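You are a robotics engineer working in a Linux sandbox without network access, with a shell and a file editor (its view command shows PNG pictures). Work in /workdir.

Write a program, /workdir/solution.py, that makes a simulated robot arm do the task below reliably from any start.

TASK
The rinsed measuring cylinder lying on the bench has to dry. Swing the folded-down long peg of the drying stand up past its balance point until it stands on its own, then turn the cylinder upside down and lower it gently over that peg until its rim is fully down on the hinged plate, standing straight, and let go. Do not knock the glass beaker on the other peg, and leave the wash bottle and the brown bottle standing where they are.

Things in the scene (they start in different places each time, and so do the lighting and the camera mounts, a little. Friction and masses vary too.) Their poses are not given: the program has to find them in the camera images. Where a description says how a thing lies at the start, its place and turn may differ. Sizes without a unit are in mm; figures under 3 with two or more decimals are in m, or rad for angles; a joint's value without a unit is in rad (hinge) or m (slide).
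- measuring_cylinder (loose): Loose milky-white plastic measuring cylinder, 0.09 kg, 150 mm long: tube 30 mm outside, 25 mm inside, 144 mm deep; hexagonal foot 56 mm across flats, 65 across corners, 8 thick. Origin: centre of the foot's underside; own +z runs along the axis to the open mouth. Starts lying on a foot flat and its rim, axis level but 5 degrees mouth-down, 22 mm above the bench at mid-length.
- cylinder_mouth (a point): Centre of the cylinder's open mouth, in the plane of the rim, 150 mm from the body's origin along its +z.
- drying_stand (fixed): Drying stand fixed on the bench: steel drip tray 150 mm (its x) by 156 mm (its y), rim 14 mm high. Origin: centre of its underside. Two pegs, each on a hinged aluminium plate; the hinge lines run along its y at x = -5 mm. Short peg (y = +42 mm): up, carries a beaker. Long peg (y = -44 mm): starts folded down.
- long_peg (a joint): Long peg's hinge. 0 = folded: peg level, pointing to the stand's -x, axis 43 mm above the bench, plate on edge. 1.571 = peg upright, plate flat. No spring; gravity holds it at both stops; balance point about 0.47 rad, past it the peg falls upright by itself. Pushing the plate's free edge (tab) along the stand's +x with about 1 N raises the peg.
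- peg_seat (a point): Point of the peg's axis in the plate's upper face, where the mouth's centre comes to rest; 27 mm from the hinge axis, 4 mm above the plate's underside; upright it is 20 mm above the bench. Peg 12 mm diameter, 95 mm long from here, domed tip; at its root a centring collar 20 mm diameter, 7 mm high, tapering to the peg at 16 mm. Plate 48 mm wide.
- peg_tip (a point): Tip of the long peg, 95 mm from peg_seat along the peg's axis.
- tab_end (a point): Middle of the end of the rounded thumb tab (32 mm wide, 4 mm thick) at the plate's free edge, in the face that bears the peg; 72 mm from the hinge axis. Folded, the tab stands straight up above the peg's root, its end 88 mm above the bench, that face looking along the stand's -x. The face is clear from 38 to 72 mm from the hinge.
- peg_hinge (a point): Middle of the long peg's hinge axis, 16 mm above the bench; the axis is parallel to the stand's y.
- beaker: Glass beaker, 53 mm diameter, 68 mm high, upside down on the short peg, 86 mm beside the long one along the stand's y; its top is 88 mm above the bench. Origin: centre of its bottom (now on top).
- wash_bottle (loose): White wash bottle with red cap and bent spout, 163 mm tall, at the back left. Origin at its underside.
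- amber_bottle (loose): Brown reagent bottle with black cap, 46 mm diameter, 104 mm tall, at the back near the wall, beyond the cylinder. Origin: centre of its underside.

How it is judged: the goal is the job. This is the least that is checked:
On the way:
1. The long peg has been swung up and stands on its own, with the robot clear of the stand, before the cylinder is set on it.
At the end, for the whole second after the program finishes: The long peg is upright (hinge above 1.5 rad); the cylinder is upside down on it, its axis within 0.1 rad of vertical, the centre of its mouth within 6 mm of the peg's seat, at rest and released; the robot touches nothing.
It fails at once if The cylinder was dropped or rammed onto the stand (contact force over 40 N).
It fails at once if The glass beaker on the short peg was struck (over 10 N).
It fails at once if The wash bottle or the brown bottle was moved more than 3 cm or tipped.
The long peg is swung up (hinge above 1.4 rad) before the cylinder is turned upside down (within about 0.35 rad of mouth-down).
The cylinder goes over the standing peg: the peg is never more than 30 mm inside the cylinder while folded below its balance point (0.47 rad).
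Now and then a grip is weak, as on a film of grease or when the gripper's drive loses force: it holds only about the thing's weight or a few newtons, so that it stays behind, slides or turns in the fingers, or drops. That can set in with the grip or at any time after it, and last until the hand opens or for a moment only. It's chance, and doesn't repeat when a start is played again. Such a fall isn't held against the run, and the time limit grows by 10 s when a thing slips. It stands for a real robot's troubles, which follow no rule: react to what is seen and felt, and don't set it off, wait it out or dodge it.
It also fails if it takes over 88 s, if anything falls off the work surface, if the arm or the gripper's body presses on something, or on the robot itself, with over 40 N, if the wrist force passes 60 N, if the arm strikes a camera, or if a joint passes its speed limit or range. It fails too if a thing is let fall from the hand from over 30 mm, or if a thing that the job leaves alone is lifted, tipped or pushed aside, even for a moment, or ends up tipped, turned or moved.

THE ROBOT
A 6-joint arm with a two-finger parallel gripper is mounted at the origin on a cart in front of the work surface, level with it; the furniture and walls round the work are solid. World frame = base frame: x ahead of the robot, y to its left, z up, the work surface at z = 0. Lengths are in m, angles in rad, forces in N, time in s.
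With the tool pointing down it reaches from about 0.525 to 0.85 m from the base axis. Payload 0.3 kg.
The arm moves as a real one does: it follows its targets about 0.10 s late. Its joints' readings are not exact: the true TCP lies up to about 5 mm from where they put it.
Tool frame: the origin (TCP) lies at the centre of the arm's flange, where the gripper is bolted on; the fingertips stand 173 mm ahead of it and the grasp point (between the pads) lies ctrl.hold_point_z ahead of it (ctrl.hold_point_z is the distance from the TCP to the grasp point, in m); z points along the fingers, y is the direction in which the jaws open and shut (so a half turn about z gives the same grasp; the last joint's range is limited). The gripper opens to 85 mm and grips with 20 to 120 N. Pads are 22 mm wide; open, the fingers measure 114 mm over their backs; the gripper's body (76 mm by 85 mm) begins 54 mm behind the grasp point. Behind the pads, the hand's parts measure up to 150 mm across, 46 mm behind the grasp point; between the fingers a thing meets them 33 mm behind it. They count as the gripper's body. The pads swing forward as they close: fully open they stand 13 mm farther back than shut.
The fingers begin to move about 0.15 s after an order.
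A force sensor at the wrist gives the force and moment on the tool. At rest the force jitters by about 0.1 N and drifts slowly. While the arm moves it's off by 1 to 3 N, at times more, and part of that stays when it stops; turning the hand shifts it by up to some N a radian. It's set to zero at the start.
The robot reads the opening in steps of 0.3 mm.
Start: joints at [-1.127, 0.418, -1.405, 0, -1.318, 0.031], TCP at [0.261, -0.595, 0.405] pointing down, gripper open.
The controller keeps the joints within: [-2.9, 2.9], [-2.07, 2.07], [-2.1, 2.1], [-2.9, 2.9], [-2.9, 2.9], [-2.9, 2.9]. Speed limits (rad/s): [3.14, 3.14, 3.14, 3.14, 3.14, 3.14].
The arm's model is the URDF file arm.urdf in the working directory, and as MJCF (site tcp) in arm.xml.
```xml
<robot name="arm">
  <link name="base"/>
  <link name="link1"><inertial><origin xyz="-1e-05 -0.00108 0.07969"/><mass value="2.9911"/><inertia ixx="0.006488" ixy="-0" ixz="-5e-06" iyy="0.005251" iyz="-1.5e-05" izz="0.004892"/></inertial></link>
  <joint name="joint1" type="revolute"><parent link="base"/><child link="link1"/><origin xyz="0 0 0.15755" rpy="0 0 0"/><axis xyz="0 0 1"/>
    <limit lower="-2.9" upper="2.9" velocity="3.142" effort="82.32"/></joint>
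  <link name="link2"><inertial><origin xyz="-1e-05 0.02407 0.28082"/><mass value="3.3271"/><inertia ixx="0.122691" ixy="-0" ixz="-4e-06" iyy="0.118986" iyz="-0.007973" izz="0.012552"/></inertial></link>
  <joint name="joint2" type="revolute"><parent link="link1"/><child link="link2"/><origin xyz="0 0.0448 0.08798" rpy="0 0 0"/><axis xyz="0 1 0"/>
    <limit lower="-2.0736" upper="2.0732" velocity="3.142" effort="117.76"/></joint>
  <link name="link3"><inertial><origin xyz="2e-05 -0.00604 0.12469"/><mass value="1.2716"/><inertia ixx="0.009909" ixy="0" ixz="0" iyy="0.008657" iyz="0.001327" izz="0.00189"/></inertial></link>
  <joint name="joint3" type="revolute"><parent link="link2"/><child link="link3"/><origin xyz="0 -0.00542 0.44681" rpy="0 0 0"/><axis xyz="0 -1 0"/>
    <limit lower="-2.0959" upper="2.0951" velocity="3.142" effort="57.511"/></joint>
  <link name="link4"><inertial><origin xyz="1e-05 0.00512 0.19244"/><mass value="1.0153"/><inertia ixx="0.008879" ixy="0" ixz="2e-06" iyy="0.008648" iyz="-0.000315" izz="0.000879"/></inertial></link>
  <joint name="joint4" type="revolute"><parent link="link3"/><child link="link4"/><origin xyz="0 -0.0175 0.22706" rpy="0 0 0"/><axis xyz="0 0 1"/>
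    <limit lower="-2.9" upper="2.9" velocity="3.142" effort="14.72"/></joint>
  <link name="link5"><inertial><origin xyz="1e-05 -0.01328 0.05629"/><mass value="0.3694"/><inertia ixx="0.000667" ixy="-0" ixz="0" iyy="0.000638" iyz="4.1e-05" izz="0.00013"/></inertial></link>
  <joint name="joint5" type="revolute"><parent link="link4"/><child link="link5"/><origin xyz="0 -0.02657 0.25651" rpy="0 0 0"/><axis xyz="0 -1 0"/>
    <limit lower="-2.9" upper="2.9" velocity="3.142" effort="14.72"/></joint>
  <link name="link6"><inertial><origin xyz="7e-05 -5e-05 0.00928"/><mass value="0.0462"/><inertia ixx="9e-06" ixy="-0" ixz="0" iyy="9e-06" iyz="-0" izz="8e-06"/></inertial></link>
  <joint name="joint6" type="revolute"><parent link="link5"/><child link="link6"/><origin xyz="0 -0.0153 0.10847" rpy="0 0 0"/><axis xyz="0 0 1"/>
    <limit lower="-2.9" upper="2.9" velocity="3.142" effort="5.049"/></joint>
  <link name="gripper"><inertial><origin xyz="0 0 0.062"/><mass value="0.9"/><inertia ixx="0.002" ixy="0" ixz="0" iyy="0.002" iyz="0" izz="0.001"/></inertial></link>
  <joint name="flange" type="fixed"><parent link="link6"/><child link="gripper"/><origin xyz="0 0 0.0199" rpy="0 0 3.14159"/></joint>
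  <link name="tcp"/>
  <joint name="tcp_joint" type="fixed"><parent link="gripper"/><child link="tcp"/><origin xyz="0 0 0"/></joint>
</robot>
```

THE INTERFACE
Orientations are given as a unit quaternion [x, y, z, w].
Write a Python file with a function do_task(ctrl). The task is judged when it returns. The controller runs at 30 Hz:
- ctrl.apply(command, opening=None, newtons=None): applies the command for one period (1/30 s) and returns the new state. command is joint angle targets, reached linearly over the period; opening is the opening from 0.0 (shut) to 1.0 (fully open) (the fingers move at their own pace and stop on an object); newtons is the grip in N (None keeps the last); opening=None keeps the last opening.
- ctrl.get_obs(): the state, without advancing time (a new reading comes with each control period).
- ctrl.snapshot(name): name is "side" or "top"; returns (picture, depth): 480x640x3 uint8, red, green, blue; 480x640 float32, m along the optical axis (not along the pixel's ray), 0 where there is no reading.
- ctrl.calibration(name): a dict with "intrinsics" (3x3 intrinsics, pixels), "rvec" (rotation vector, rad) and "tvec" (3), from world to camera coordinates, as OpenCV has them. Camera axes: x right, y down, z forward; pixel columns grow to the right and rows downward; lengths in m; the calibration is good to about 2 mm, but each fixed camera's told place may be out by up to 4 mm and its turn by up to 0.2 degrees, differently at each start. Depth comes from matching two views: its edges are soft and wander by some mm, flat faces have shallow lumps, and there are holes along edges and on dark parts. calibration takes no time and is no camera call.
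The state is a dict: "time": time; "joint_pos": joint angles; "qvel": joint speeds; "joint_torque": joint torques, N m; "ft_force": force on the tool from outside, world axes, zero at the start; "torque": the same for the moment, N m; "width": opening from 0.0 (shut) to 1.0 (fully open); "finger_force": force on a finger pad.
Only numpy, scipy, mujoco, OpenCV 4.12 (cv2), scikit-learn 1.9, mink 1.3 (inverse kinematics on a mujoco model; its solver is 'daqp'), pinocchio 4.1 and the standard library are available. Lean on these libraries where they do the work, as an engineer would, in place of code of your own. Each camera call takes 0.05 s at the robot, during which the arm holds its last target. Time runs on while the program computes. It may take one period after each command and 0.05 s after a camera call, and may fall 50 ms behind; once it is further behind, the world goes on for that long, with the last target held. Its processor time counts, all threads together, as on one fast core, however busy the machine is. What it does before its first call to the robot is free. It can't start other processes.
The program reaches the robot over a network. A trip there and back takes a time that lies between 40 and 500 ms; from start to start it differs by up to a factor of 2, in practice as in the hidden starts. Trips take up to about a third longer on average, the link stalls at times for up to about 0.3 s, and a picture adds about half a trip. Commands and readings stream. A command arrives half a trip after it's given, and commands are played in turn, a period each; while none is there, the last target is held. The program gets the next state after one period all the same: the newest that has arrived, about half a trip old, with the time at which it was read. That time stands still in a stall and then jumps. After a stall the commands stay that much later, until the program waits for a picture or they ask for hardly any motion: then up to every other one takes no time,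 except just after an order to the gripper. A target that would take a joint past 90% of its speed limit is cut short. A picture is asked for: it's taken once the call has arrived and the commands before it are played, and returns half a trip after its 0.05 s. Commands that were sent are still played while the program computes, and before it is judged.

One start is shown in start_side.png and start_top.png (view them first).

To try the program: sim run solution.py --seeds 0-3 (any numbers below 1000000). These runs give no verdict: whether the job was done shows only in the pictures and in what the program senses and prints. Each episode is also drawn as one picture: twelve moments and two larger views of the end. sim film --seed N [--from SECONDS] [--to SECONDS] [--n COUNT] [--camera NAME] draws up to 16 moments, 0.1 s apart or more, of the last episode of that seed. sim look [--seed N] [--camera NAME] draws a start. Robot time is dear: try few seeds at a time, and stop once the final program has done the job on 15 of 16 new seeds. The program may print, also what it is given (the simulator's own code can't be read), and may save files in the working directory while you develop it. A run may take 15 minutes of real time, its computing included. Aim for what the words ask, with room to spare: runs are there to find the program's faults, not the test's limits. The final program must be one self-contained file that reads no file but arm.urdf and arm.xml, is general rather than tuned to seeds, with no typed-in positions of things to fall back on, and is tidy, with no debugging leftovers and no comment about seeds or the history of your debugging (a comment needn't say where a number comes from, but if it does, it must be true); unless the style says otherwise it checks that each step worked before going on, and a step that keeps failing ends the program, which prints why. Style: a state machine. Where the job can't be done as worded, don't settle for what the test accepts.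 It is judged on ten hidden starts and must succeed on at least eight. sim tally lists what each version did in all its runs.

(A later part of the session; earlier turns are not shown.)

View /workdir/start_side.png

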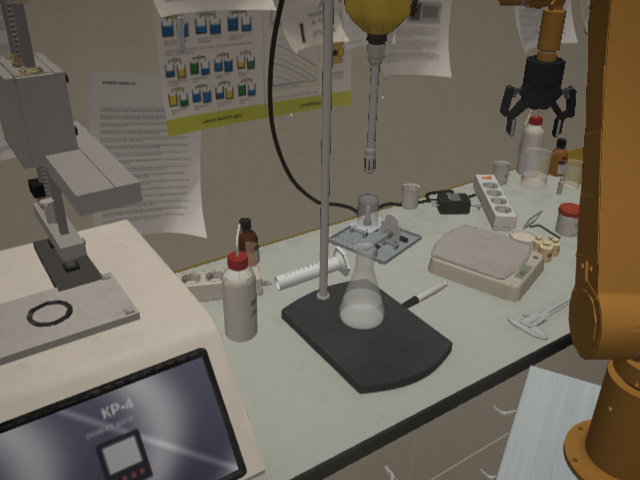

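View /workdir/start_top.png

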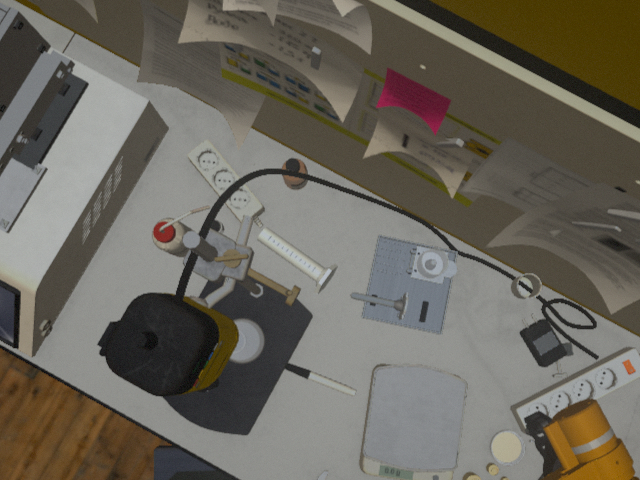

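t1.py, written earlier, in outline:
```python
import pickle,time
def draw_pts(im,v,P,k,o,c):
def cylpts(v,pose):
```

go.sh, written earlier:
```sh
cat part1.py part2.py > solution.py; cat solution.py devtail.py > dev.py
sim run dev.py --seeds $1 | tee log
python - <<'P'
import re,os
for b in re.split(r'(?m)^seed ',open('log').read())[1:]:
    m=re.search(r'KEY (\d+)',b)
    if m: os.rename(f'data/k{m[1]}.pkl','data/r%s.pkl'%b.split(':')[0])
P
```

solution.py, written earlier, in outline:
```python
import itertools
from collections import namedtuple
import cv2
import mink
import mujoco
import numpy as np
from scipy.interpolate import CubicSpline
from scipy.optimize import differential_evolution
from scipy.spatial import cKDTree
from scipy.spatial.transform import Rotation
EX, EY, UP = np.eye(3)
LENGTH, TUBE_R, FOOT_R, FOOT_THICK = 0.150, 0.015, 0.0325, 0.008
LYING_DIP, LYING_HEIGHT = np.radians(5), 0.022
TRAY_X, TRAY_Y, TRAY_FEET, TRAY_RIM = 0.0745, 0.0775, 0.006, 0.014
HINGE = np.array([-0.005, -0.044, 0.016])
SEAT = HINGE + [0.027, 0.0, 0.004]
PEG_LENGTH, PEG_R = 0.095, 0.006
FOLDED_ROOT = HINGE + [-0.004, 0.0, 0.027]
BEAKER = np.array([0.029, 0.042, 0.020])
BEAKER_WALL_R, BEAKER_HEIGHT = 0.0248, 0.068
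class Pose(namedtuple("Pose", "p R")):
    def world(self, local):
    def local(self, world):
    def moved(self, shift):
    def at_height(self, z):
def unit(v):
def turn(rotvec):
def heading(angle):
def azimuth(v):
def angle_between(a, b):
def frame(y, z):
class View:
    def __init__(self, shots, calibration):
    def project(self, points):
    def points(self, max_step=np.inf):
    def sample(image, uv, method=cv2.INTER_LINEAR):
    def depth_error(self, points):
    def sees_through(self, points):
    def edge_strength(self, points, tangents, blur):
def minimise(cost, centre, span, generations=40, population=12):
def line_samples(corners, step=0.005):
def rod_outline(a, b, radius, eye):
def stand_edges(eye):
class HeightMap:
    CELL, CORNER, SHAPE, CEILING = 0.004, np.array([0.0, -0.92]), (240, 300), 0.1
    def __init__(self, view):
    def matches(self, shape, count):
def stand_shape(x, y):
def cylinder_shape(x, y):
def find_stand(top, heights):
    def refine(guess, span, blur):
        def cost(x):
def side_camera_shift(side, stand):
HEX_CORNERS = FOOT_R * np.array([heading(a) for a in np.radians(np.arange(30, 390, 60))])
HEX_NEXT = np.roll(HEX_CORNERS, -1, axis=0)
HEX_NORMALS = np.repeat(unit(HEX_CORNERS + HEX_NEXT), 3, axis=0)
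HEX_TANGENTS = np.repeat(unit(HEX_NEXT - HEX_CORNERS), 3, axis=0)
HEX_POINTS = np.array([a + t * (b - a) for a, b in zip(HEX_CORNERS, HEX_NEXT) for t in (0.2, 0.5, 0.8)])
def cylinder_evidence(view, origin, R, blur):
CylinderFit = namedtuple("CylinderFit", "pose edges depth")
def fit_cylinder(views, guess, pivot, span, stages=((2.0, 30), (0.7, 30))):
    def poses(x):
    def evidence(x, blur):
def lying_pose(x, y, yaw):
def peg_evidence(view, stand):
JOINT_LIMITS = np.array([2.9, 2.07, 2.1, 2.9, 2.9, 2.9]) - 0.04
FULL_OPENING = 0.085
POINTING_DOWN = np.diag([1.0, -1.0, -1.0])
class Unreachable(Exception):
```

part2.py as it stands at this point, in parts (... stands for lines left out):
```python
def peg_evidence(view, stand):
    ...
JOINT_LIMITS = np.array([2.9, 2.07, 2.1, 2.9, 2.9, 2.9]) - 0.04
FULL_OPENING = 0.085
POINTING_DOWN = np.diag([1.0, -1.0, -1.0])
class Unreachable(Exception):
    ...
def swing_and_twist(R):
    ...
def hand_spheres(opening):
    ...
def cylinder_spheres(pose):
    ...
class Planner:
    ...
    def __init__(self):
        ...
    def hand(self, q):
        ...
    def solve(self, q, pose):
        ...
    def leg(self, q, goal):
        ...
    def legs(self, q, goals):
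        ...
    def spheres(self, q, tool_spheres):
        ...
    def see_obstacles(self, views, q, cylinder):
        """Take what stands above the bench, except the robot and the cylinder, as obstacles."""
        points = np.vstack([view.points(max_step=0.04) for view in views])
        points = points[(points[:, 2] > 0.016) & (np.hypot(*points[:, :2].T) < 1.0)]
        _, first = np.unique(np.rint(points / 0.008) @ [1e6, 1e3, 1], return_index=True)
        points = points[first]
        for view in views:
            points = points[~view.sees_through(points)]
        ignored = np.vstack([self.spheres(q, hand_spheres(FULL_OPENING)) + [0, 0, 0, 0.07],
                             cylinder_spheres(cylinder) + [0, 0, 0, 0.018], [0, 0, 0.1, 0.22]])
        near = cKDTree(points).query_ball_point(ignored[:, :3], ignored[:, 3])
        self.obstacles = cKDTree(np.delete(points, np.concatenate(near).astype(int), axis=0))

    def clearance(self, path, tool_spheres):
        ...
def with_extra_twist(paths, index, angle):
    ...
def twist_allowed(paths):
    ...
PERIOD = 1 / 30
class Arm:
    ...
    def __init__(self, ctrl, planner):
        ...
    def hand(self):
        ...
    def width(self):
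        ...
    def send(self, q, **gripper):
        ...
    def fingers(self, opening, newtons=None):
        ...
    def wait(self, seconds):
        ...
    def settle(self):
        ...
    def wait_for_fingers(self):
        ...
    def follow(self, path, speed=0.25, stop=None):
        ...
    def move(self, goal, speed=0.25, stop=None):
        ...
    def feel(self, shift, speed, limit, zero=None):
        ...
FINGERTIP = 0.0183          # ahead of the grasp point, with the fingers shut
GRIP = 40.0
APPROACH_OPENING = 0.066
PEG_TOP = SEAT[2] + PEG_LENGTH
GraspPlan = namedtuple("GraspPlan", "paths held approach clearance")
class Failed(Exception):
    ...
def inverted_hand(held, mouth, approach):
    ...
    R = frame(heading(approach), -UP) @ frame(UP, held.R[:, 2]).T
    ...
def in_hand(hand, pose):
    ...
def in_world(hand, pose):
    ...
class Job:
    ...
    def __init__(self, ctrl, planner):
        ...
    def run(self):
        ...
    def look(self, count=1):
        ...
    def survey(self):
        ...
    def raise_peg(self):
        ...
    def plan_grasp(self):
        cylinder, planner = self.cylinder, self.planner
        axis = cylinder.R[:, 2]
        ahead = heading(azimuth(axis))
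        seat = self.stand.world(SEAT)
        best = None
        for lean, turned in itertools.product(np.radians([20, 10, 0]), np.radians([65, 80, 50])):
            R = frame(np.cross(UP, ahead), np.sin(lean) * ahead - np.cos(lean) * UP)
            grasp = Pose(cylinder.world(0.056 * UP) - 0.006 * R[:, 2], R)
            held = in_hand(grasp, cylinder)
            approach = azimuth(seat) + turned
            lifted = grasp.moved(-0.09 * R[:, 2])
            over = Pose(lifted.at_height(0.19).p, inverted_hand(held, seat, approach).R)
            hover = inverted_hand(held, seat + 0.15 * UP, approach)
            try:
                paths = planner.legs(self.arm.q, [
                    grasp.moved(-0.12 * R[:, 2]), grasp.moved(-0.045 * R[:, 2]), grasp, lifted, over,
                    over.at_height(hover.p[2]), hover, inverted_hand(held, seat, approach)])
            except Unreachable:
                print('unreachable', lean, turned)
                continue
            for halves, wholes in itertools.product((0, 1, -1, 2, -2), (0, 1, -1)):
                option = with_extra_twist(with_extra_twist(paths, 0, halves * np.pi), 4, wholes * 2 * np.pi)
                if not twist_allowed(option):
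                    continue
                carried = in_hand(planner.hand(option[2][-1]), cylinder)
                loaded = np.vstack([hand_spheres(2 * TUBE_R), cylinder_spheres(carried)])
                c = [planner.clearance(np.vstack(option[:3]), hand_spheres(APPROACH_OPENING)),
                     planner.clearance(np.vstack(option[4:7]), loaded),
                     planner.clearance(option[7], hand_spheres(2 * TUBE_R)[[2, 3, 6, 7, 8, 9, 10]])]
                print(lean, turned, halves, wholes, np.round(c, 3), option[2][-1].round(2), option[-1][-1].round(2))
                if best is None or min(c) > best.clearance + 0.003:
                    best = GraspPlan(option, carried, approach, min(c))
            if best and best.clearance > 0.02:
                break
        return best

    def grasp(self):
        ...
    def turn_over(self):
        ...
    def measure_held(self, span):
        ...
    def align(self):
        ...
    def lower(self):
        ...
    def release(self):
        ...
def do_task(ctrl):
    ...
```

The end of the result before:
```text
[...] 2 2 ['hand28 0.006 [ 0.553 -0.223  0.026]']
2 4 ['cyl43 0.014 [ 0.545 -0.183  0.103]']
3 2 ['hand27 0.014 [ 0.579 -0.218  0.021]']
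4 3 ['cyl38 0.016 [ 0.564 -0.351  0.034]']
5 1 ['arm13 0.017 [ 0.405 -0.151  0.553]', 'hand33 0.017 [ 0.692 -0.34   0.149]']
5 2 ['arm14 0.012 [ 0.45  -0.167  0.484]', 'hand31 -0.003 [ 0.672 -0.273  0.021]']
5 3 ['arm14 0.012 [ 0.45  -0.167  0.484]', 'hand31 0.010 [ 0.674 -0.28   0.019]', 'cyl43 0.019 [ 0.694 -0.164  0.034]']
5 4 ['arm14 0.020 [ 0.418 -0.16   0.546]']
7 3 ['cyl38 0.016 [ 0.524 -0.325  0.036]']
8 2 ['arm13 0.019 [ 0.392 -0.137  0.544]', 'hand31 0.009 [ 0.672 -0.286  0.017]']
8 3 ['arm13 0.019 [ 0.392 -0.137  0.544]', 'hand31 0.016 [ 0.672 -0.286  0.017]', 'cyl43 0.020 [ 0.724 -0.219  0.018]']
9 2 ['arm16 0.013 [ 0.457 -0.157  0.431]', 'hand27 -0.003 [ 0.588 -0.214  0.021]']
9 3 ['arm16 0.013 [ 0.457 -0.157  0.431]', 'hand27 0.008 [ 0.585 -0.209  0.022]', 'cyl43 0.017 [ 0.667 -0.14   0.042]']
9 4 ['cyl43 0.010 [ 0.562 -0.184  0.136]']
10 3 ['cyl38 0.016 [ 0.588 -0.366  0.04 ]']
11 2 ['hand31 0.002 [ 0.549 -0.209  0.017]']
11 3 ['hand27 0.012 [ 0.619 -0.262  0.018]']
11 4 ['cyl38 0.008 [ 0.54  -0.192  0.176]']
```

```bash
cd /workdir; python - <<'E'
s=open('part2.py').read()
s=s.replace("""        points = np.vstack([view.points(max_step=0.04) for view in views])
        points = points[(points[:, 2] > 0.016) & (np.hypot(*points[:, :2].T) < 1.0)]
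""","""        top, side = (view.points(max_step=0.04) for view in views)
        points = np.vstack([top[top[:, 2] > 0.018], side[side[:, 2] > 0.07]])
        points = points[np.hypot(*points[:, :2].T) < 1.0]
""")
s=s.replace("best.clearance > 0.02:","best.clearance > 0.01:")
open('part2.py','w').write(s)
E
bash go.sh 0-1; ls pics
```

```text
seed 0: ran (34.48 s, 1.33 s of it while the program computed)
  peaks (forces smoothed over 0.04 s; joint_speed as a share of its limit): {'wrist_N': 8.79, 'joint_speed': 0.51}
  printed:
      0.0 s  survey
    [ 0.50343621 -0.47463331  0.        ] 0.6035274225223932 [ 0.00412196 -0.00309878  0.00898086] 0.5315651139276089 [ 0.58141654 -0.35078478  0.02758825] (np.float64(0.41467468945312874), np.float64(0.9877704272947567))
      0.0 s  raise_peg
    False
    False
    [[np.float64(0.7142933745647554), np.float64(0.12455519109990941)], [np.float64(0.6432549273783799), np.float64(0.30681662172559554)]]
      8.1 s  grasp
    0.3490658503988659 1.1344640137963142 0 0 [0.025 0.023 0.045] [-0.58  0.71 -1.48  0.42 -0.98  1.39] [-1.24  0.67 -1.65  1.25 -1.26 -2.27]
    0.3490658503988659 1.1344640137963142 -1 1 [0.025 0.002 0.045] [-0.58  0.71 -1.48  0.42 -0.98 -1.76] [-1.24  0.67 -1.65  1.25 -1.26  0.87]
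    False
    0.027515515222482436 43.71630307054147
     13.2 s  turn_over
     19.6 s  align
    held [ 0.0057 -0.0018 -0.0113] [-0.011  0.005  1.   ] [0.44 0.95] mouth [-0.0045  0.0039  0.1613] 0.027515515222482436
    held [-0.0005 -0.0007  0.0003] [-0.002 -0.006  1.   ] [0.45 0.96] mouth [-0.0004 -0.0008  0.1067] 0.027515515222482436
     22.6 s  lower
    False
    held [ 0.0012 -0.0007  0.0014] [ 0.01  -0.003  1.   ] [0.49 0.97] mouth [-0.0012  0.0007  0.0236] 0.027515515222482436
    True
    held [-0.0008 -0.0001 -0.0023] [-0.011 -0.003  1.   ] [0.5  0.94] mouth [-0.0008 -0.      0.0063] 0.027515515222482436
     29.8 s  release
    KEY 2638551
seed 1: ran (33.76 s, 1.57 s of it while the program computed)
  peaks (forces smoothed over 0.04 s; joint_speed as a share of its limit): {'wrist_N': 5.88, 'joint_speed': 0.51}
  printed:
      0.0 s  survey
    [ 0.51092505 -0.42404085  0.        ] 0.6063651182771727 [ 0.00021534  0.0012796  -0.00197124] 0.5968698619323647 [ 0.57004642 -0.30556536  0.0282968 ] (np.float64(0.46565924329269476), np.float64(0.9913758744564065))
      0.0 s  raise_peg
    False
    False
    [[np.float64(0.6087101932158535), np.float64(0.10758019359335531)], [np.float64(0.7581548619195088), np.float64(0.23767119198574813)]]
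      8.5 s  grasp
    0.3490658503988659 1.1344640137963142 0 0 [0.034 0.034 0.045] [-0.53  0.65 -1.58  0.44 -0.93  1.4 ] [-1.19  0.62 -1.74  1.24 -1.26 -2.3 ]
    0.3490658503988659 1.1344640137963142 -1 1 [0.034 0.03  0.045] [-0.53  0.65 -1.58  0.44 -0.93 -1.74] [-1.19  0.62 -1.74  1.24 -1.26  0.84]
    False
    0.02808284543325527 39.88351703859735
     13.5 s  turn_over
     19.7 s  align
    held [-0.0007 -0.0089 -0.0067] [-0.043  0.001  0.999] [0.45 0.94] mouth [-0.0062 -0.0065  0.1567] 0.02808284543325527
    held [-0.0028  0.0017  0.0029] [-0.016  0.007  1.   ] [0.45 0.92] mouth [ 0.0031 -0.001   0.1041] 0.02808284543325527
     22.7 s  lower
    False
    held [0.0029 0.0027 0.0001] [0.011 0.008 1.   ] [0.48 0.96] mouth [0.0001 0.004  0.0249] 0.02808284543325527
    True
    held [ 0.0001  0.0011 -0.0021] [-0.002  0.008  1.   ] [0.5  0.96] mouth [0.0009 0.0047 0.0142] 0.027799180327868853
     29.3 s  release
    KEY 2698617
seed 0 drawn, picture: /workdir/pics/film_15_0.png
seed 1 drawn, picture: /workdir/pics/film_15_1.png
2 run
a.png
b.png
film_15_0.png
film_15_1.png
look_1.png
look_2.png
look_3.png
```

View /workdir/pics/film_15_1.png

```bash
cd /workdir; cat > an.py <<'E'
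import sys,pickle,numpy as np,cv2
from t1 import crop,draw_pts,cylpts
import solution as S
P=S.Planner();P.hold=.1547
def load(k): return pickle.load(open(f'data/r{k}.pkl','rb'))
def trace(d,t0,t1,step=1):
    for q,k,o in d['log'][::step]:
        if t0<=o['time']<=t1:
            print('%.2f'%o['time'],(P.hand(q).p*1e3).round(1),((P.hand(o['joint_pos']).p-P.hand(q).p)*1e3).round(1),o['ft_force'].round(1),o['torque'].round(2),'%.1f %.1f'%(o['width']*85,o['finger_force']),k or '')
def shots(d,centre,out='pics/a.png',w=130,h=150,k=3):
    G={}
    for n,i,r in d['shots']: G.setdefault(i,{}).setdefault(n,[]).append(r)
    cols=[]
    for i,g in G.items():
        if len(g)<2: continue
        cols.append(np.vstack([crop(S.View(g[n],d['cal'][n]),np.array(centre),w,h,k)[0] for n in('top','side')]))
    cv2.imwrite(out,np.hstack(cols[-6:]))
E
python - <<'E'
from an import *
d=load(1);trace(d,4,8,4);print();trace(d,11.5,20,6);print();trace(d,22.5,31,3)
shots(d,[.47,-.43,.13],w=110)
E
```

View /workdir/pics/a.png

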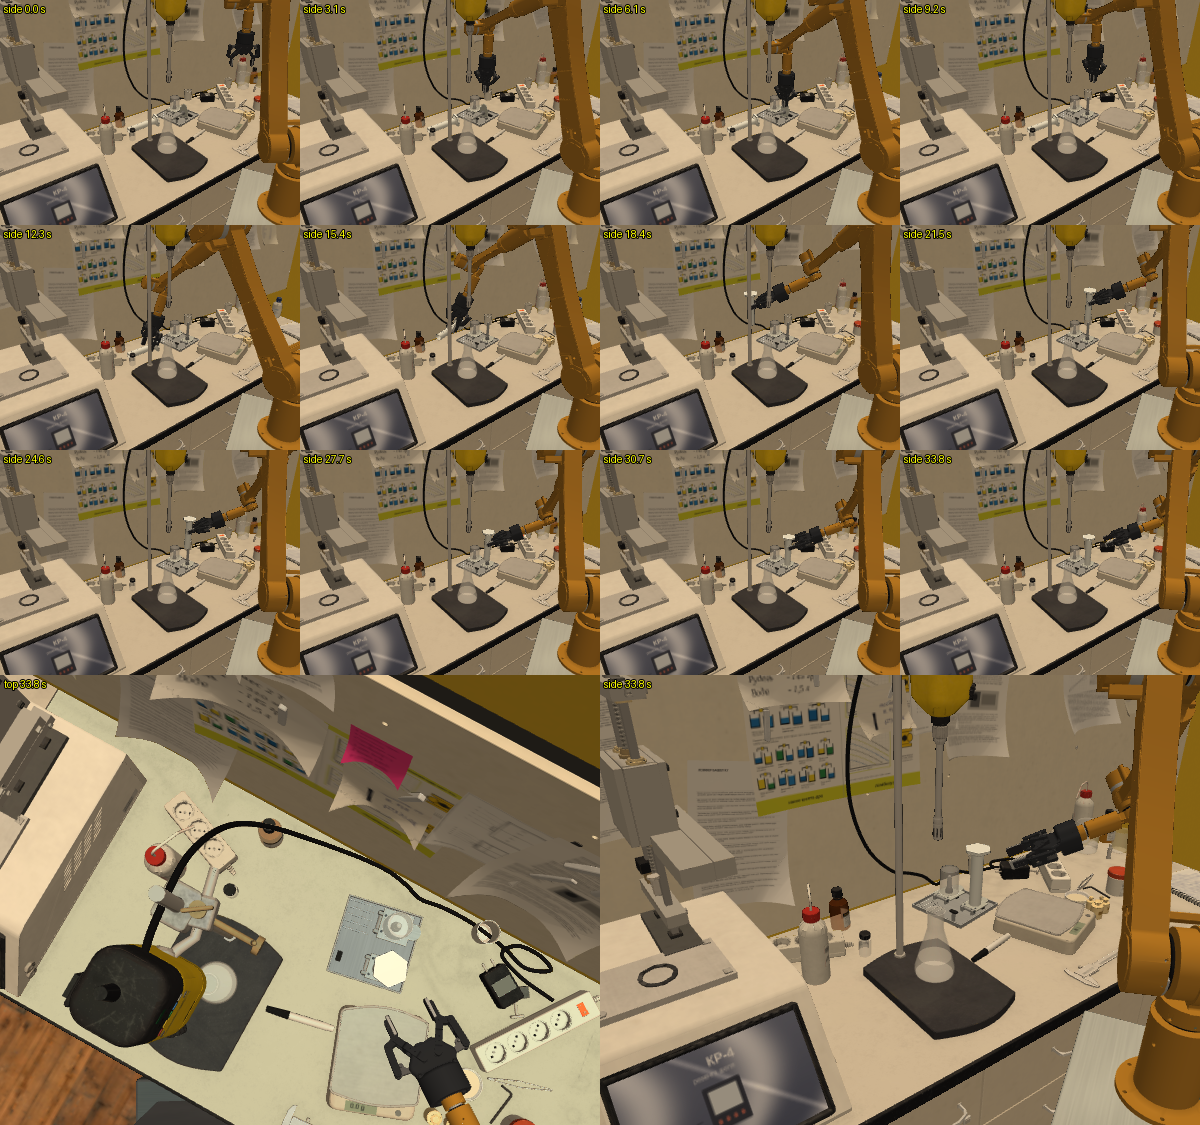

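```text
4.09 [ 481.5 -373.1  137.3] [ 0.2  0.1 14.4] [-0.2  0.3 -0.3] [ 0.    0.   -0.01] 0.0 0.0 
4.22 [ 481.5 -373.1  126.7] [ 0.1  0.1 15.5] [-0.1 -0.3 -0.4] [ 0.    0.01 -0.01] 0.0 0.0 
4.36 [ 481.5 -373.1  116. ] [-0.   0.2 15.2] [0.2 0.  0.5] [ 0.    0.   -0.01] 0.0 0.0 
4.49 [ 481.5 -373.1  105.3] [ 0.   0.2 15.3] [-0.2  0.4  0.4] [-0.  0.  0.] 0.0 0.0 
4.62 [ 481.5 -373.1   96.3] [ 0.   0.2 13.7] [ 0.4 -0.2  0.2] [-0.01  0.01 -0.01] 0.0 0.0 
4.76 [ 481.5 -373.1   90.2] [0.  0.2 9.7] [-0.1 -0.3  0.1] [-0.01  0.01 -0.  ] 0.0 0.0 
4.89 [ 481.5 -373.1   87.3] [-0.   0.2  5.2] [-0.2 -0.1 -0.2] [-0.    0.01  0.  ] 0.0 0.0 
5.03 [ 481.5 -373.1   87.3] [-0.   0.2  0.8] [-0.3 -0.2 -0.1] [-0.  0. -0.] 0.0 0.0 
5.16 [ 480.8 -375.2   87.3] [ 0.8  2.2 -0.1] [-0.3  0.1  0.3] [-0.01  0.   -0.01] 0.0 0.0 
5.29 [ 479.  -380.6   87.3] [ 2.5  7.6 -0.2] [-0.4  0.3  0.3] [ 0.    0.01 -0.01] 0.0 0.0 
5.42 [ 476.9 -386.9   87.3] [ 3.1 12.6 -1.6] [-0.2  0.1 -0.3] [ 0.02 -0.01 -0.  ] 0.0 0.0 
5.56 [ 474.8 -393.3   87.3] [ 2.3 12.6 -2.8] [0.6 0.1 0. ] [-0.   -0.   -0.01] 0.0 0.0 
5.69 [ 472.7 -399.6   87.3] [ 2.6 10.8 -1.4] [-0.5  0.  -0.4] [-0.    0.   -0.01] 0.0 0.0 
5.83 [ 470.6 -405.9   87.3] [ 2.9  9.7 -0.6] [-0.5  0.1 -0.2] [ 0.  0. -0.] 0.0 0.0 
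5.96 [ 468.5 -412.2   87.3] [ 2.8  9.6 -0.5] [-0.7  0.8 -1. ] [ 0.13 -0.04 -0.  ] 0.0 0.3 
6.09 [ 466.4 -418.6   87.3] [ 2.9  9.4 -0.4] [ 0.   1.1 -0.3] [ 0.12 -0.02 -0.01] 0.0 0.2 
6.22 [ 464.3 -424.9   87.3] [ 3.   9.2 -0.1] [-0.5  1.2 -0. ] [ 0.08 -0.02 -0.02] 0.0 0.2 
6.36 [ 462.2 -431.2   87.3] [3.1 9.1 0.1] [-0.5  0.6 -0.4] [ 0.06 -0.   -0.01] 0.0 0.1 
6.49 [ 460.  -437.5   87.3] [3.1 9.  0.1] [ 0.2 -0.2 -0.5] [ 0.03 -0.   -0.  ] 0.0 0.0 
6.62 [ 457.9 -443.8   87.3] [3.1 9.1 0.1] [ 0.1  0.2 -0.1] [-0.01  0.   -0.01] 0.0 0.0 
6.76 [ 455.8 -450.2   87.3] [3.1 9.1 0. ] [-0.2 -0.1  0.3] [-0.  0.  0.] 0.0 0.0 
6.89 [ 453.7 -456.5   87.3] [3.1 9.2 0. ] [-0.2 -0.2 -0.3] [ 0.    0.   -0.01] 0.0 0.0 
7.03 [ 451.7 -462.5   87.3] [ 2.9  8.8 -0. ] [-0.3 -0.   0.1] [-0.01 -0.   -0.  ] 0.0 0.0 
7.16 [ 450.6 -465.9   87.3] [2. 6. 0.] [-0.8  0.8 -0.2] [ 0.    0.01 -0.01] 0.0 0.0 
7.29 [ 450.5 -466.1   90.1] [ 0.4  1.2 -2.8] [-0.5 -0.6 -0.1] [-0.01  0.01 -0.  ] 0.0 0.0 
7.42 [ 450.5 -466.1  101.1] [ -0.4  -0.2 -13.5] [-0.6 -0.2  0.2] [-0.01  0.   -0.01] 0.0 0.0 
7.56 [ 450.5 -466.1  118.1] [ -1.4   0.9 -27.6] [-0.7 -0.2 -1. ] [0.01 0.   0.  ] 0.0 0.0 
7.69 [ 450.5 -466.1  138.4] [ -1.1   0.6 -32.8] [-0.6 -0.7 -0.4] [-0.  0. -0.] 0.0 0.0 
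7.83 [ 450.5 -466.1  159.3] [ -0.4  -0.1 -32. ] [-1.3  1.1  1.1] [ 0.   -0.   -0.01] 0.0 0.0 
7.96 [ 450.5 -466.1  178.3] [ -0.1  -0.4 -28.5] [0.4 0.7 0.6] [-0.  0. -0.] 0.0 0.0 

11.57 [ 596.4 -269.8   53.5] [-0.7 -3.   9.1] [-0.6 -0.1 -0.3] [-0.18  0.13  0.  ] 66.1 0.0 
11.78 [ 598.  -267.6   45.9] [-1.4 -2.3  7.6] [-0.7  0.1 -0.5] [-0.18  0.14 -0.01] 66.1 0.0 
11.97 [ 599.4 -265.6   39.2] [-1.3 -1.9  6.5] [-0.4 -0.9  0.1] [-0.18  0.13 -0.  ] 66.1 0.0 
12.18 [ 600.  -264.8   36.4] [-0.7 -0.7  2.5] [-0.7  0.1 -0.5] [-0.18  0.14 -0.  ] 66.1 0.0 
12.38 [ 600.6 -264.    33.6] [-0.5 -0.8  2.8] [-0.8 -0.3 -0.2] [-0.18  0.14 -0.  ] 66.1 0.0 
12.57 [ 601.2 -263.1   30.8] [-0.6 -0.8  2.8] [-0.6  0.2  0.4] [-0.18  0.15 -0.01] 66.1 0.0 
12.78 [ 601.8 -262.3   28.1] [-0.5 -0.8  2.6] [-1.  -0.   0.2] [-0.19  0.15 -0.01] 66.1 0.0 
12.97 [ 601.8 -262.3   28.1] [-0.1  0.   0. ] [-0.3 -0.  -0.1] [-0.18  0.13 -0.  ] 66.1 0.0 
13.18 [ 601.8 -262.3   28.1] [-0.1  0.1 -0.2] [-0.5 -0.1 -0.2] [-0.19  0.14  0.  ] 46.8 0.0 
13.38 [ 601.8 -262.3   28.1] [ 0.2 -0.   0.1] [-0.5 -0.7  3.8] [-0.1   0.01 -0.02] 28.1 39.9 
13.57 [ 601.5 -262.7   29.4] [ 0.4  0.4 -1.3] [-0.5 -0.8  3.5] [-0.12  0.02 -0.03] 28.1 39.9 
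13.78 [ 598.  -267.6   46. ] [  4.    5.2 -17.8] [-0.3 -0.8  3.3] [-0.13  0.   -0.03] 28.1 39.9 
13.97 [ 592.2 -275.4   72.7] [  4.9  12.3 -31.7] [-0.4  0.5 -1.3] [-0.21  0.15 -0.01] 28.1 39.4 
14.18 [ 586.6 -283.    98.6] [  2.8  10.9 -29. ] [ 0.1  0.3 -0.1] [-0.21  0.17 -0.  ] 28.1 39.4 
14.38 [ 583.7 -287.   112.3] [  2.3   4.5 -13.6] [-1.1 -0.2 -0.4] [-0.21  0.16 -0.  ] 28.1 39.4 
14.57 [ 583.6 -287.1  113.2] [ 0.1 -0.1 -0.6] [-0.7  0.3 -0.9] [-0.2   0.15 -0.  ] 28.1 39.4 
14.78 [ 583.6 -287.1  115.2] [-0.1 -1.  -1.3] [-0.3 -0.1 -1.9] [-0.22  0.17 -0.  ] 28.1 39.4 
14.97 [ 583.6 -287.1  118.5] [ 2.4 -2.1  0. ] [-0.3 -0.3 -1.1] [-0.2   0.18 -0.01] 28.1 39.4 
15.18 [ 583.6 -287.1  122.9] [ 2.4 -2.  -1.2] [-0.4 -0.2 -1.9] [-0.21  0.21 -0.  ] 28.1 39.4 
15.38 [ 583.6 -287.1  128.1] [ 2.4 -2.  -2. ] [ 0.5 -1.  -1.6] [-0.22  0.25 -0.  ] 28.1 39.3 
15.57 [ 583.6 -287.1  134.1] [ 2.3 -1.9 -2.6] [-1.  -0.1 -1.6] [-0.22  0.3  -0.01] 28.1 39.3 
15.78 [ 583.6 -287.1  140.6] [ 2.3 -1.9 -3.1] [-0.1  0.1 -2.8] [-0.22  0.36 -0.01] 28.1 39.3 
15.97 [ 583.6 -287.1  147.3] [ 2.3 -1.9 -3.3] [-0.2 -0.8 -1. ] [-0.24  0.41 -0.01] 28.1 39.2 
16.18 [ 583.6 -287.1  154.2] [ 2.2 -1.8 -3.4] [-1.1  1.1 -0.7] [-0.24  0.46 -0.  ] 28.1 39.2 
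16.38 [ 583.6 -287.1  161. ] [ 2.2 -1.8 -3.2] [-0.1 -0.1 -0.7] [-0.25  0.51  0.  ] 28.1 39.2 
16.57 [ 583.6 -287.1  167.5] [ 2.5 -2.9 -3.2] [-0.2  0.8 -1.1] [-0.26  0.55  0.01] 28.1 39.2 
16.77 [ 583.6 -287.1  173.6] [ 2.4 -3.3 -2.8] [ 0.1  0.2 -1. ] [-0.26  0.6   0.  ] 28.1 39.3 
16.98 [ 583.6 -287.1  179. ] [ 2.3 -3.3 -2.3] [-0.7  0.1 -0.2] [-0.27  0.62  0.01] 28.1 39.3 
17.18 [ 583.6 -287.1  183.5] [ 2.2 -3.3 -1.1] [ 0.3  1.2 -1.1] [-0.28  0.65  0.01] 28.1 39.3 
17.38 [ 583.6 -287.2  187. ] [ 2.2 -3.4  1.3] [-0.5 -0.  -1.6] [-0.29  0.67  0.01] 28.1 39.4 
17.57 [ 583.6 -287.1  189.2] [ 2.2 -3.4  4.3] [-0.6  0.9 -1. ] [-0.29  0.68  0.02] 28.1 39.4 
17.77 [ 583.6 -287.1  190. ] [ 2.3 -3.6  7.1] [-0.8  0.9 -0.7] [-0.3   0.69  0.01] 28.1 39.4 
17.98 [ 583.6 -287.1  205.2] [ 1.4 -2.2 -9.5] [-0.7  0.8 -1.2] [-0.31  0.72  0.02] 28.1 39.4 
18.18 [ 583.6 -287.1  236.5] [ -0.7  -0.2 -34.6] [-0.2  0.7 -1.1] [-0.32  0.74 -0.01] 28.1 39.5 
18.38 [ 583.6 -287.1  262.4] [ -3.3   0.5 -32.1] [-0.   0.4 -0.5] [-0.3   0.68  0.01] 28.1 39.4 
18.57 [ 581.3 -289.7  266.6] [-0.8  1.5 -9.2] [-1.   0.5 -0.4] [-0.29  0.67  0.01] 28.1 39.4 
18.77 [ 565.7 -307.8  266.6] [15.  19.3 -1.5] [-0.2  1.8 -0.8] [-0.28  0.68  0.04] 28.1 39.4 
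18.98 [ 540.1 -337.4  266.6] [25.9 31.7  2.9] [-0.1  2.2 -0.3] [-0.28  0.66  0.03] 28.1 39.4 
19.18 [ 510.5 -371.6  266.6] [29.6 35.1  3.2] [-1.3 -0.  -0.8] [-0.3   0.69  0.01] 28.1 39.4 
19.38 [ 482.9 -403.4  266.6] [27.6 32.5  3.2] [-0.5 -0.1 -0.6] [-0.3   0.7   0.01] 28.1 39.4 
19.57 [ 463.2 -426.1  266.6] [19.7 23.1  3.1] [-0.4  0.8 -0.9] [-0.3  0.7  0. ] 28.1 39.5 
19.77 [ 457.2 -433.   266.6] [6.  6.9 1.7] [ 0.1 -0.8 -0.8] [-0.31  0.7  -0.01] 28.1 39.5 

22.55 [ 458.6 -441.3  215.6] [-0.1 -1.1  0.9] [-0.5  0.7 -0.5] [-0.3   0.7   0.01] 28.1 39.4 
22.65 [ 458.7 -441.1  215.4] [ 0.2 -1.3  1.3] [-0.7  0.6 -0.3] [-0.31  0.7  -0.  ] 28.1 39.4 
22.75 [ 458.7 -441.   215.4] [ 0.1 -0.6  0.9] [-0.2  0.8 -0.6] [-0.31  0.71  0.02] 28.1 39.4 
22.85 [ 458.7 -441.   215.4] [ 0.1 -0.3  0.3] [-0.2  0.8 -0.6] [-0.31  0.71  0.01] 28.1 39.4 
22.95 [ 458.7 -441.   214.8] [-0.  -0.2  0.6] [-0.2  1.  -0.2] [-0.32  0.71  0.01] 28.1 39.4 
23.05 [ 458.7 -441.   213.8] [-0.  -0.1  1.5] [-0.4  1.1 -0.5] [-0.32  0.7   0.02] 28.1 39.4 
23.15 [ 458.7 -441.   212.8] [ 0.  -0.1  2.1] [-0.5  0.8 -0.4] [-0.3   0.7   0.02] 28.1 39.4 
23.25 [ 458.7 -441.   211.8] [ 0.1 -0.1  2.2] [-0.3  0.7 -0.5] [-0.31  0.71  0.  ] 28.1 39.4 
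23.35 [ 458.7 -441.   210.8] [ 0.1 -0.   2.3] [-0.7  0.5 -0.3] [-0.31  0.7   0.  ] 28.1 39.4 
23.45 [ 458.7 -441.   209.8] [-0.   0.4  2.1] [-0.5  1.1 -0.5] [-0.31  0.71  0.01] 28.1 39.4 
23.55 [ 458.7 -441.   208.8] [-0.1  0.7  2.1] [-0.4  1.  -0.5] [-0.31  0.71  0.01] 28.1 39.4 
23.65 [ 458.7 -441.   207.8] [-0.1  0.8  2.2] [-0.7  0.9 -0.5] [-0.31  0.71  0.01] 28.1 39.4 
23.75 [ 458.7 -441.   206.8] [-0.   0.6  2.2] [-0.5  0.7 -0.7] [-0.31  0.71  0.01] 28.1 39.4 
23.85 [ 458.7 -441.   205.8] [0.  0.4 2.1] [-0.2  0.4 -0.5] [-0.3  0.7 -0. ] 28.1 39.4 
23.95 [ 458.7 -441.   204.8] [0.  0.3 2. ] [-0.3  1.1 -0.7] [-0.31  0.71  0.01] 28.1 39.4 
24.05 [ 458.7 -441.   203.8] [0.1 0.2 2. ] [-0.6  0.8 -0.8] [-0.31  0.71  0.01] 28.1 39.4 
24.15 [ 458.7 -441.   202.8] [0.1 0.2 2. ] [-0.7  0.8 -0.5] [-0.32  0.7   0.01] 28.1 39.4 
24.25 [ 458.7 -441.   201.8] [0.1 0.2 2. ] [-0.5  0.7 -0.2] [-0.3   0.7   0.01] 28.1 39.4 
24.35 [ 458.7 -441.   200.8] [0.2 0.2 2.2] [-1.   0.8  0.9] [-0.18  0.59  0.08] 28.1 39.2 
24.45 [ 458.7 -441.   199.8] [-0.1  0.   2. ] [-1.3  1.  -0.1] [-0.23  0.76  0.1 ] 28.1 39.1 
24.55 [ 458.7 -441.   198.8] [-0.4 -0.1  1.8] [-1.1  1.1 -0.4] [-0.23  0.77  0.11] 28.1 39.0 
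24.65 [ 458.7 -441.   197.8] [-0.4 -0.1  1.8] [-1.4  1.6 -0.3] [-0.19  0.79  0.15] 28.1 38.9 
24.75 [ 458.7 -441.   196.6] [-0.3 -0.1  2.1] [-1.4  1.7 -0.3] [-0.17  0.81  0.18] 28.1 38.6 
24.85 [ 458.7 -441.   193.6] [-0.3 -0.1  4.1] [-1.9  1.3  0.5] [-0.14  0.83  0.21] 28.1 38.4 
24.95 [ 458.7 -441.   189.6] [-0.3 -0.1  6.7] [-2.   1.7 -0.5] [-0.17  0.93  0.24] 28.1 38.3 
25.05 [ 458.7 -441.   185.6] [-0.3 -0.1  7.7] [-2.5  1.5 -0. ] [-0.15  0.94  0.25] 28.1 38.2 
25.15 [ 458.7 -441.   181.6] [-0.2  0.   7.6] [-2.   1.8  0. ] [-0.16  0.94  0.26] 28.1 38.2 
25.25 [ 458.7 -441.   177.6] [-0.2  0.1  7.5] [-2.6  1.8  0. ] [-0.15  0.96  0.26] 28.1 38.1 
25.35 [ 458.7 -441.   173.6] [-0.1  0.1  7.5] [-2.7  1.7 -0.4] [-0.14  0.98  0.28] 28.1 38.1 
25.45 [ 458.7 -441.   169.6] [-0.   0.1  7.6] [-2.7  1.4 -0.2] [-0.13  0.98  0.28] 28.1 38.0 
25.55 [ 458.7 -441.   165.6] [0.  0.1 7.6] [-2.4  1.2 -0.9] [-0.13  1.    0.29] 28.1 38.0 
25.65 [ 458.7 -441.   161.6] [0.1 0.2 7.6] [-2.9  1.7 -0.3] [-0.13  0.99  0.29] 28.1 37.9 
25.75 [ 458.7 -441.   157.6] [0.1 0.2 7.7] [-2.5  1.7 -0.4] [-0.12  1.01  0.3 ] 28.1 37.9 
25.85 [ 458.7 -441.   153.6] [0.2 0.2 7.7] [-2.4  2.   0. ] [-0.13  1.01  0.31] 28.1 37.9 
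25.95 [ 458.7 -441.   149.6] [0.2 0.3 7.7] [-2.3  2.1  0.3] [-0.11  1.01  0.32] 28.1 37.9 
26.05 [ 458.7 -441.   145.6] [-0.  -0.   7.7] [-2.1  1.3  0.1] [-0.12  1.    0.29] 28.1 37.9 
26.15 [ 458.7 -441.   141.6] [-0.1 -0.1  7.7] [-3.1  1.4 -0.4] [-0.13  0.99  0.29] 28.1 37.9 
26.25 [ 458.7 -441.   138.4] [-0.1 -0.1  6.9] [-2.1  1.5 -0.4] [-0.13  1.    0.3 ] 28.1 37.9 
26.35 [ 458.7 -441.   137.4] [-0.1 -0.1  4. ] [-2.5  1.3 -0.5] [-0.13  1.01  0.3 ] 28.1 37.9 
26.45 [ 458.7 -441.   137.4] [-0.1 -0.   0.8] [-3.   1.5 -0.5] [-0.14  1.    0.29] 28.1 37.9 
27.23 [ 458.7 -441.   137.4] [-0.1  0.  -0.3] [-2.7  1.4 -0.5] [-0.13  1.03  0.3 ] 28.1 37.9 
27.32 [ 458.7 -441.   137.2] [-0.1  0.  -0.1] [-2.7  1.6 -0.6] [-0.13  1.03  0.31] 28.1 37.9 
27.43 [ 458.7 -441.   136. ] [-0.1  0.   1.2] [-2.7  1.5 -0.5] [-0.13  1.03  0.31] 28.1 37.9 
27.52 [ 458.7 -441.   134.8] [-0.1  0.1  2.3] [-3.   1.7 -0.3] [-0.09  1.03  0.34] 28.1 37.9 
27.62 [ 458.7 -441.   133.6] [-0.   0.1  3.2] [-2.9  1.8  0.1] [-0.09  1.02  0.35] 28.1 38.0 
27.73 [ 458.7 -441.   132.4] [ 0.  -0.1  3. ] [-2.9  1.8 -0. ] [-0.11  1.03  0.33] 28.1 38.0 
27.82 [ 458.7 -441.   131.2] [ 0.  -0.   2.7] [-3.2  1.8  0.3] [-0.11  1.02  0.32] 28.1 38.0 
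27.93 [ 458.7 -441.   130. ] [0.  0.1 2.5] [-3.   1.8 -0. ] [-0.13  1.01  0.3 ] 28.1 38.1 
28.02 [ 458.7 -441.   128.8] [0.  0.1 2.4] [-2.7  1.9 -0. ] [-0.13  1.01  0.3 ] 28.1 38.1 
28.12 [ 458.7 -441.   127.6] [0.  0.1 2.3] [-2.4  1.7  0.1] [-0.13  1.    0.29] 28.1 38.1 
28.23 [ 458.7 -441.   126.4] [0.  0.2 2.2] [-2.2  1.7 -0.2] [-0.13  1.01  0.3 ] 28.1 38.1 
28.32 [ 458.7 -441.   125.2] [0.  0.3 2.2] [-2.3  1.3 -0.2] [-0.13  1.    0.29] 28.1 38.1 
28.43 [ 458.7 -441.   124. ] [0.  0.3 2.2] [-2.7  1.  -0.1] [-0.13  0.99  0.29] 28.1 38.1 
28.52 [ 458.7 -441.   122.8] [0.1 0.3 2.4] [-2.7  1.6  2. ] [0.02 0.74 0.33] 28.1 38.0 
28.62 [ 458.7 -441.   121.6] [0.4 0.3 3.1] [-3.1  2.   4.6] [0.3  0.33 0.41] 28.1 37.7 
28.73 [ 458.7 -441.   124.6] [ 0.3  0.3 -1.4] [-3.7  2.5  0.3] [0.03 1.02 0.46] 27.8 38.6 
28.82 [ 458.7 -441.   124.6] [-0.   0.3 -2.9] [-3.6  2.   0.2] [-0.03  1.05  0.4 ] 27.8 38.7 
28.93 [ 458.7 -441.   124.6] [-0.1  0.1 -2.8] [-3.5  1.9  0.7] [-0.05  1.01  0.37] 27.8 38.8 
29.02 [ 458.7 -441.   124.6] [-0.   0.1 -2.8] [-3.2  1.7  0.6] [-0.1   0.99  0.32] 27.8 39.0 
29.12 [ 458.7 -441.   124.6] [-0.   0.2 -2.8] [-3.   1.6  0.5] [-0.13  0.97  0.29] 27.8 39.1 
29.23 [ 458.7 -441.   124.6] [-0.2  0.2 -2.8] [-3.1  1.6 -0.3] [-0.18  1.03  0.26] 27.8 39.2 
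29.96 [ 458.7 -441.   124.6] [-0.2 -0.2 -0.3] [-2.   1.4 -0.2] [-0.17  0.89  0.21] 27.8 39.3 {'opening': 0.7764705882352941, 'newtons': None}
30.06 [ 458.7 -441.   124.6] [-0.2 -0.1 -0.3] [-2.   1.3 -0.1] [-0.16  0.9   0.22] 27.8 39.3 
30.16 [ 458.7 -441.   124.6] [-0.2 -0.1 -0.3] [-2.1  1.3 -0.2] [-0.16  0.9   0.22] 27.8 39.3 
30.26 [ 458.7 -441.   124.6] [-0.1 -0.1 -0.1] [-0.5  1.   0. ] [-0.25  0.57  0.02] 38.6 0.0 
30.36 [ 458.7 -441.   124.6] [-0.1 -0.  -0.1] [-0.4  1.   0.1] [-0.25  0.55  0.01] 53.3 0.0 
30.46 [ 458.7 -441.   124.6] [-0.1 -0.1 -0. ] [-0.3  0.9  0.3] [-0.25  0.54  0.  ] 65.8 0.0 
30.56 [ 458.7 -441.   124.6] [-0.1 -0.1 -0. ] [-0.3  1.1  0.3] [-0.24  0.55  0.01] 66.1 0.0 
30.66 [ 458.7 -441.   124.6] [-0.1 -0.1 -0.1] [-0.3  1.1  0.1] [-0.25  0.55  0.02] 66.1 0.0 
30.76 [ 457.9 -441.3  124.8] [ 0.6  0.3 -0.3] [-0.2  1.1  0.1] [-0.25  0.56  0.01] 66.1 0.0 
30.86 [ 454.3 -442.8  125.7] [ 4.2  1.7 -1.2] [-0.2  1.2  0.3] [-0.25  0.55  0.02] 66.1 0.0 
30.96 [ 448.3 -445.2  127.4] [10.   4.3 -2.4] [ 0.2  1.1 -0.1] [-0.25  0.55  0.02] 66.1 0.0
```

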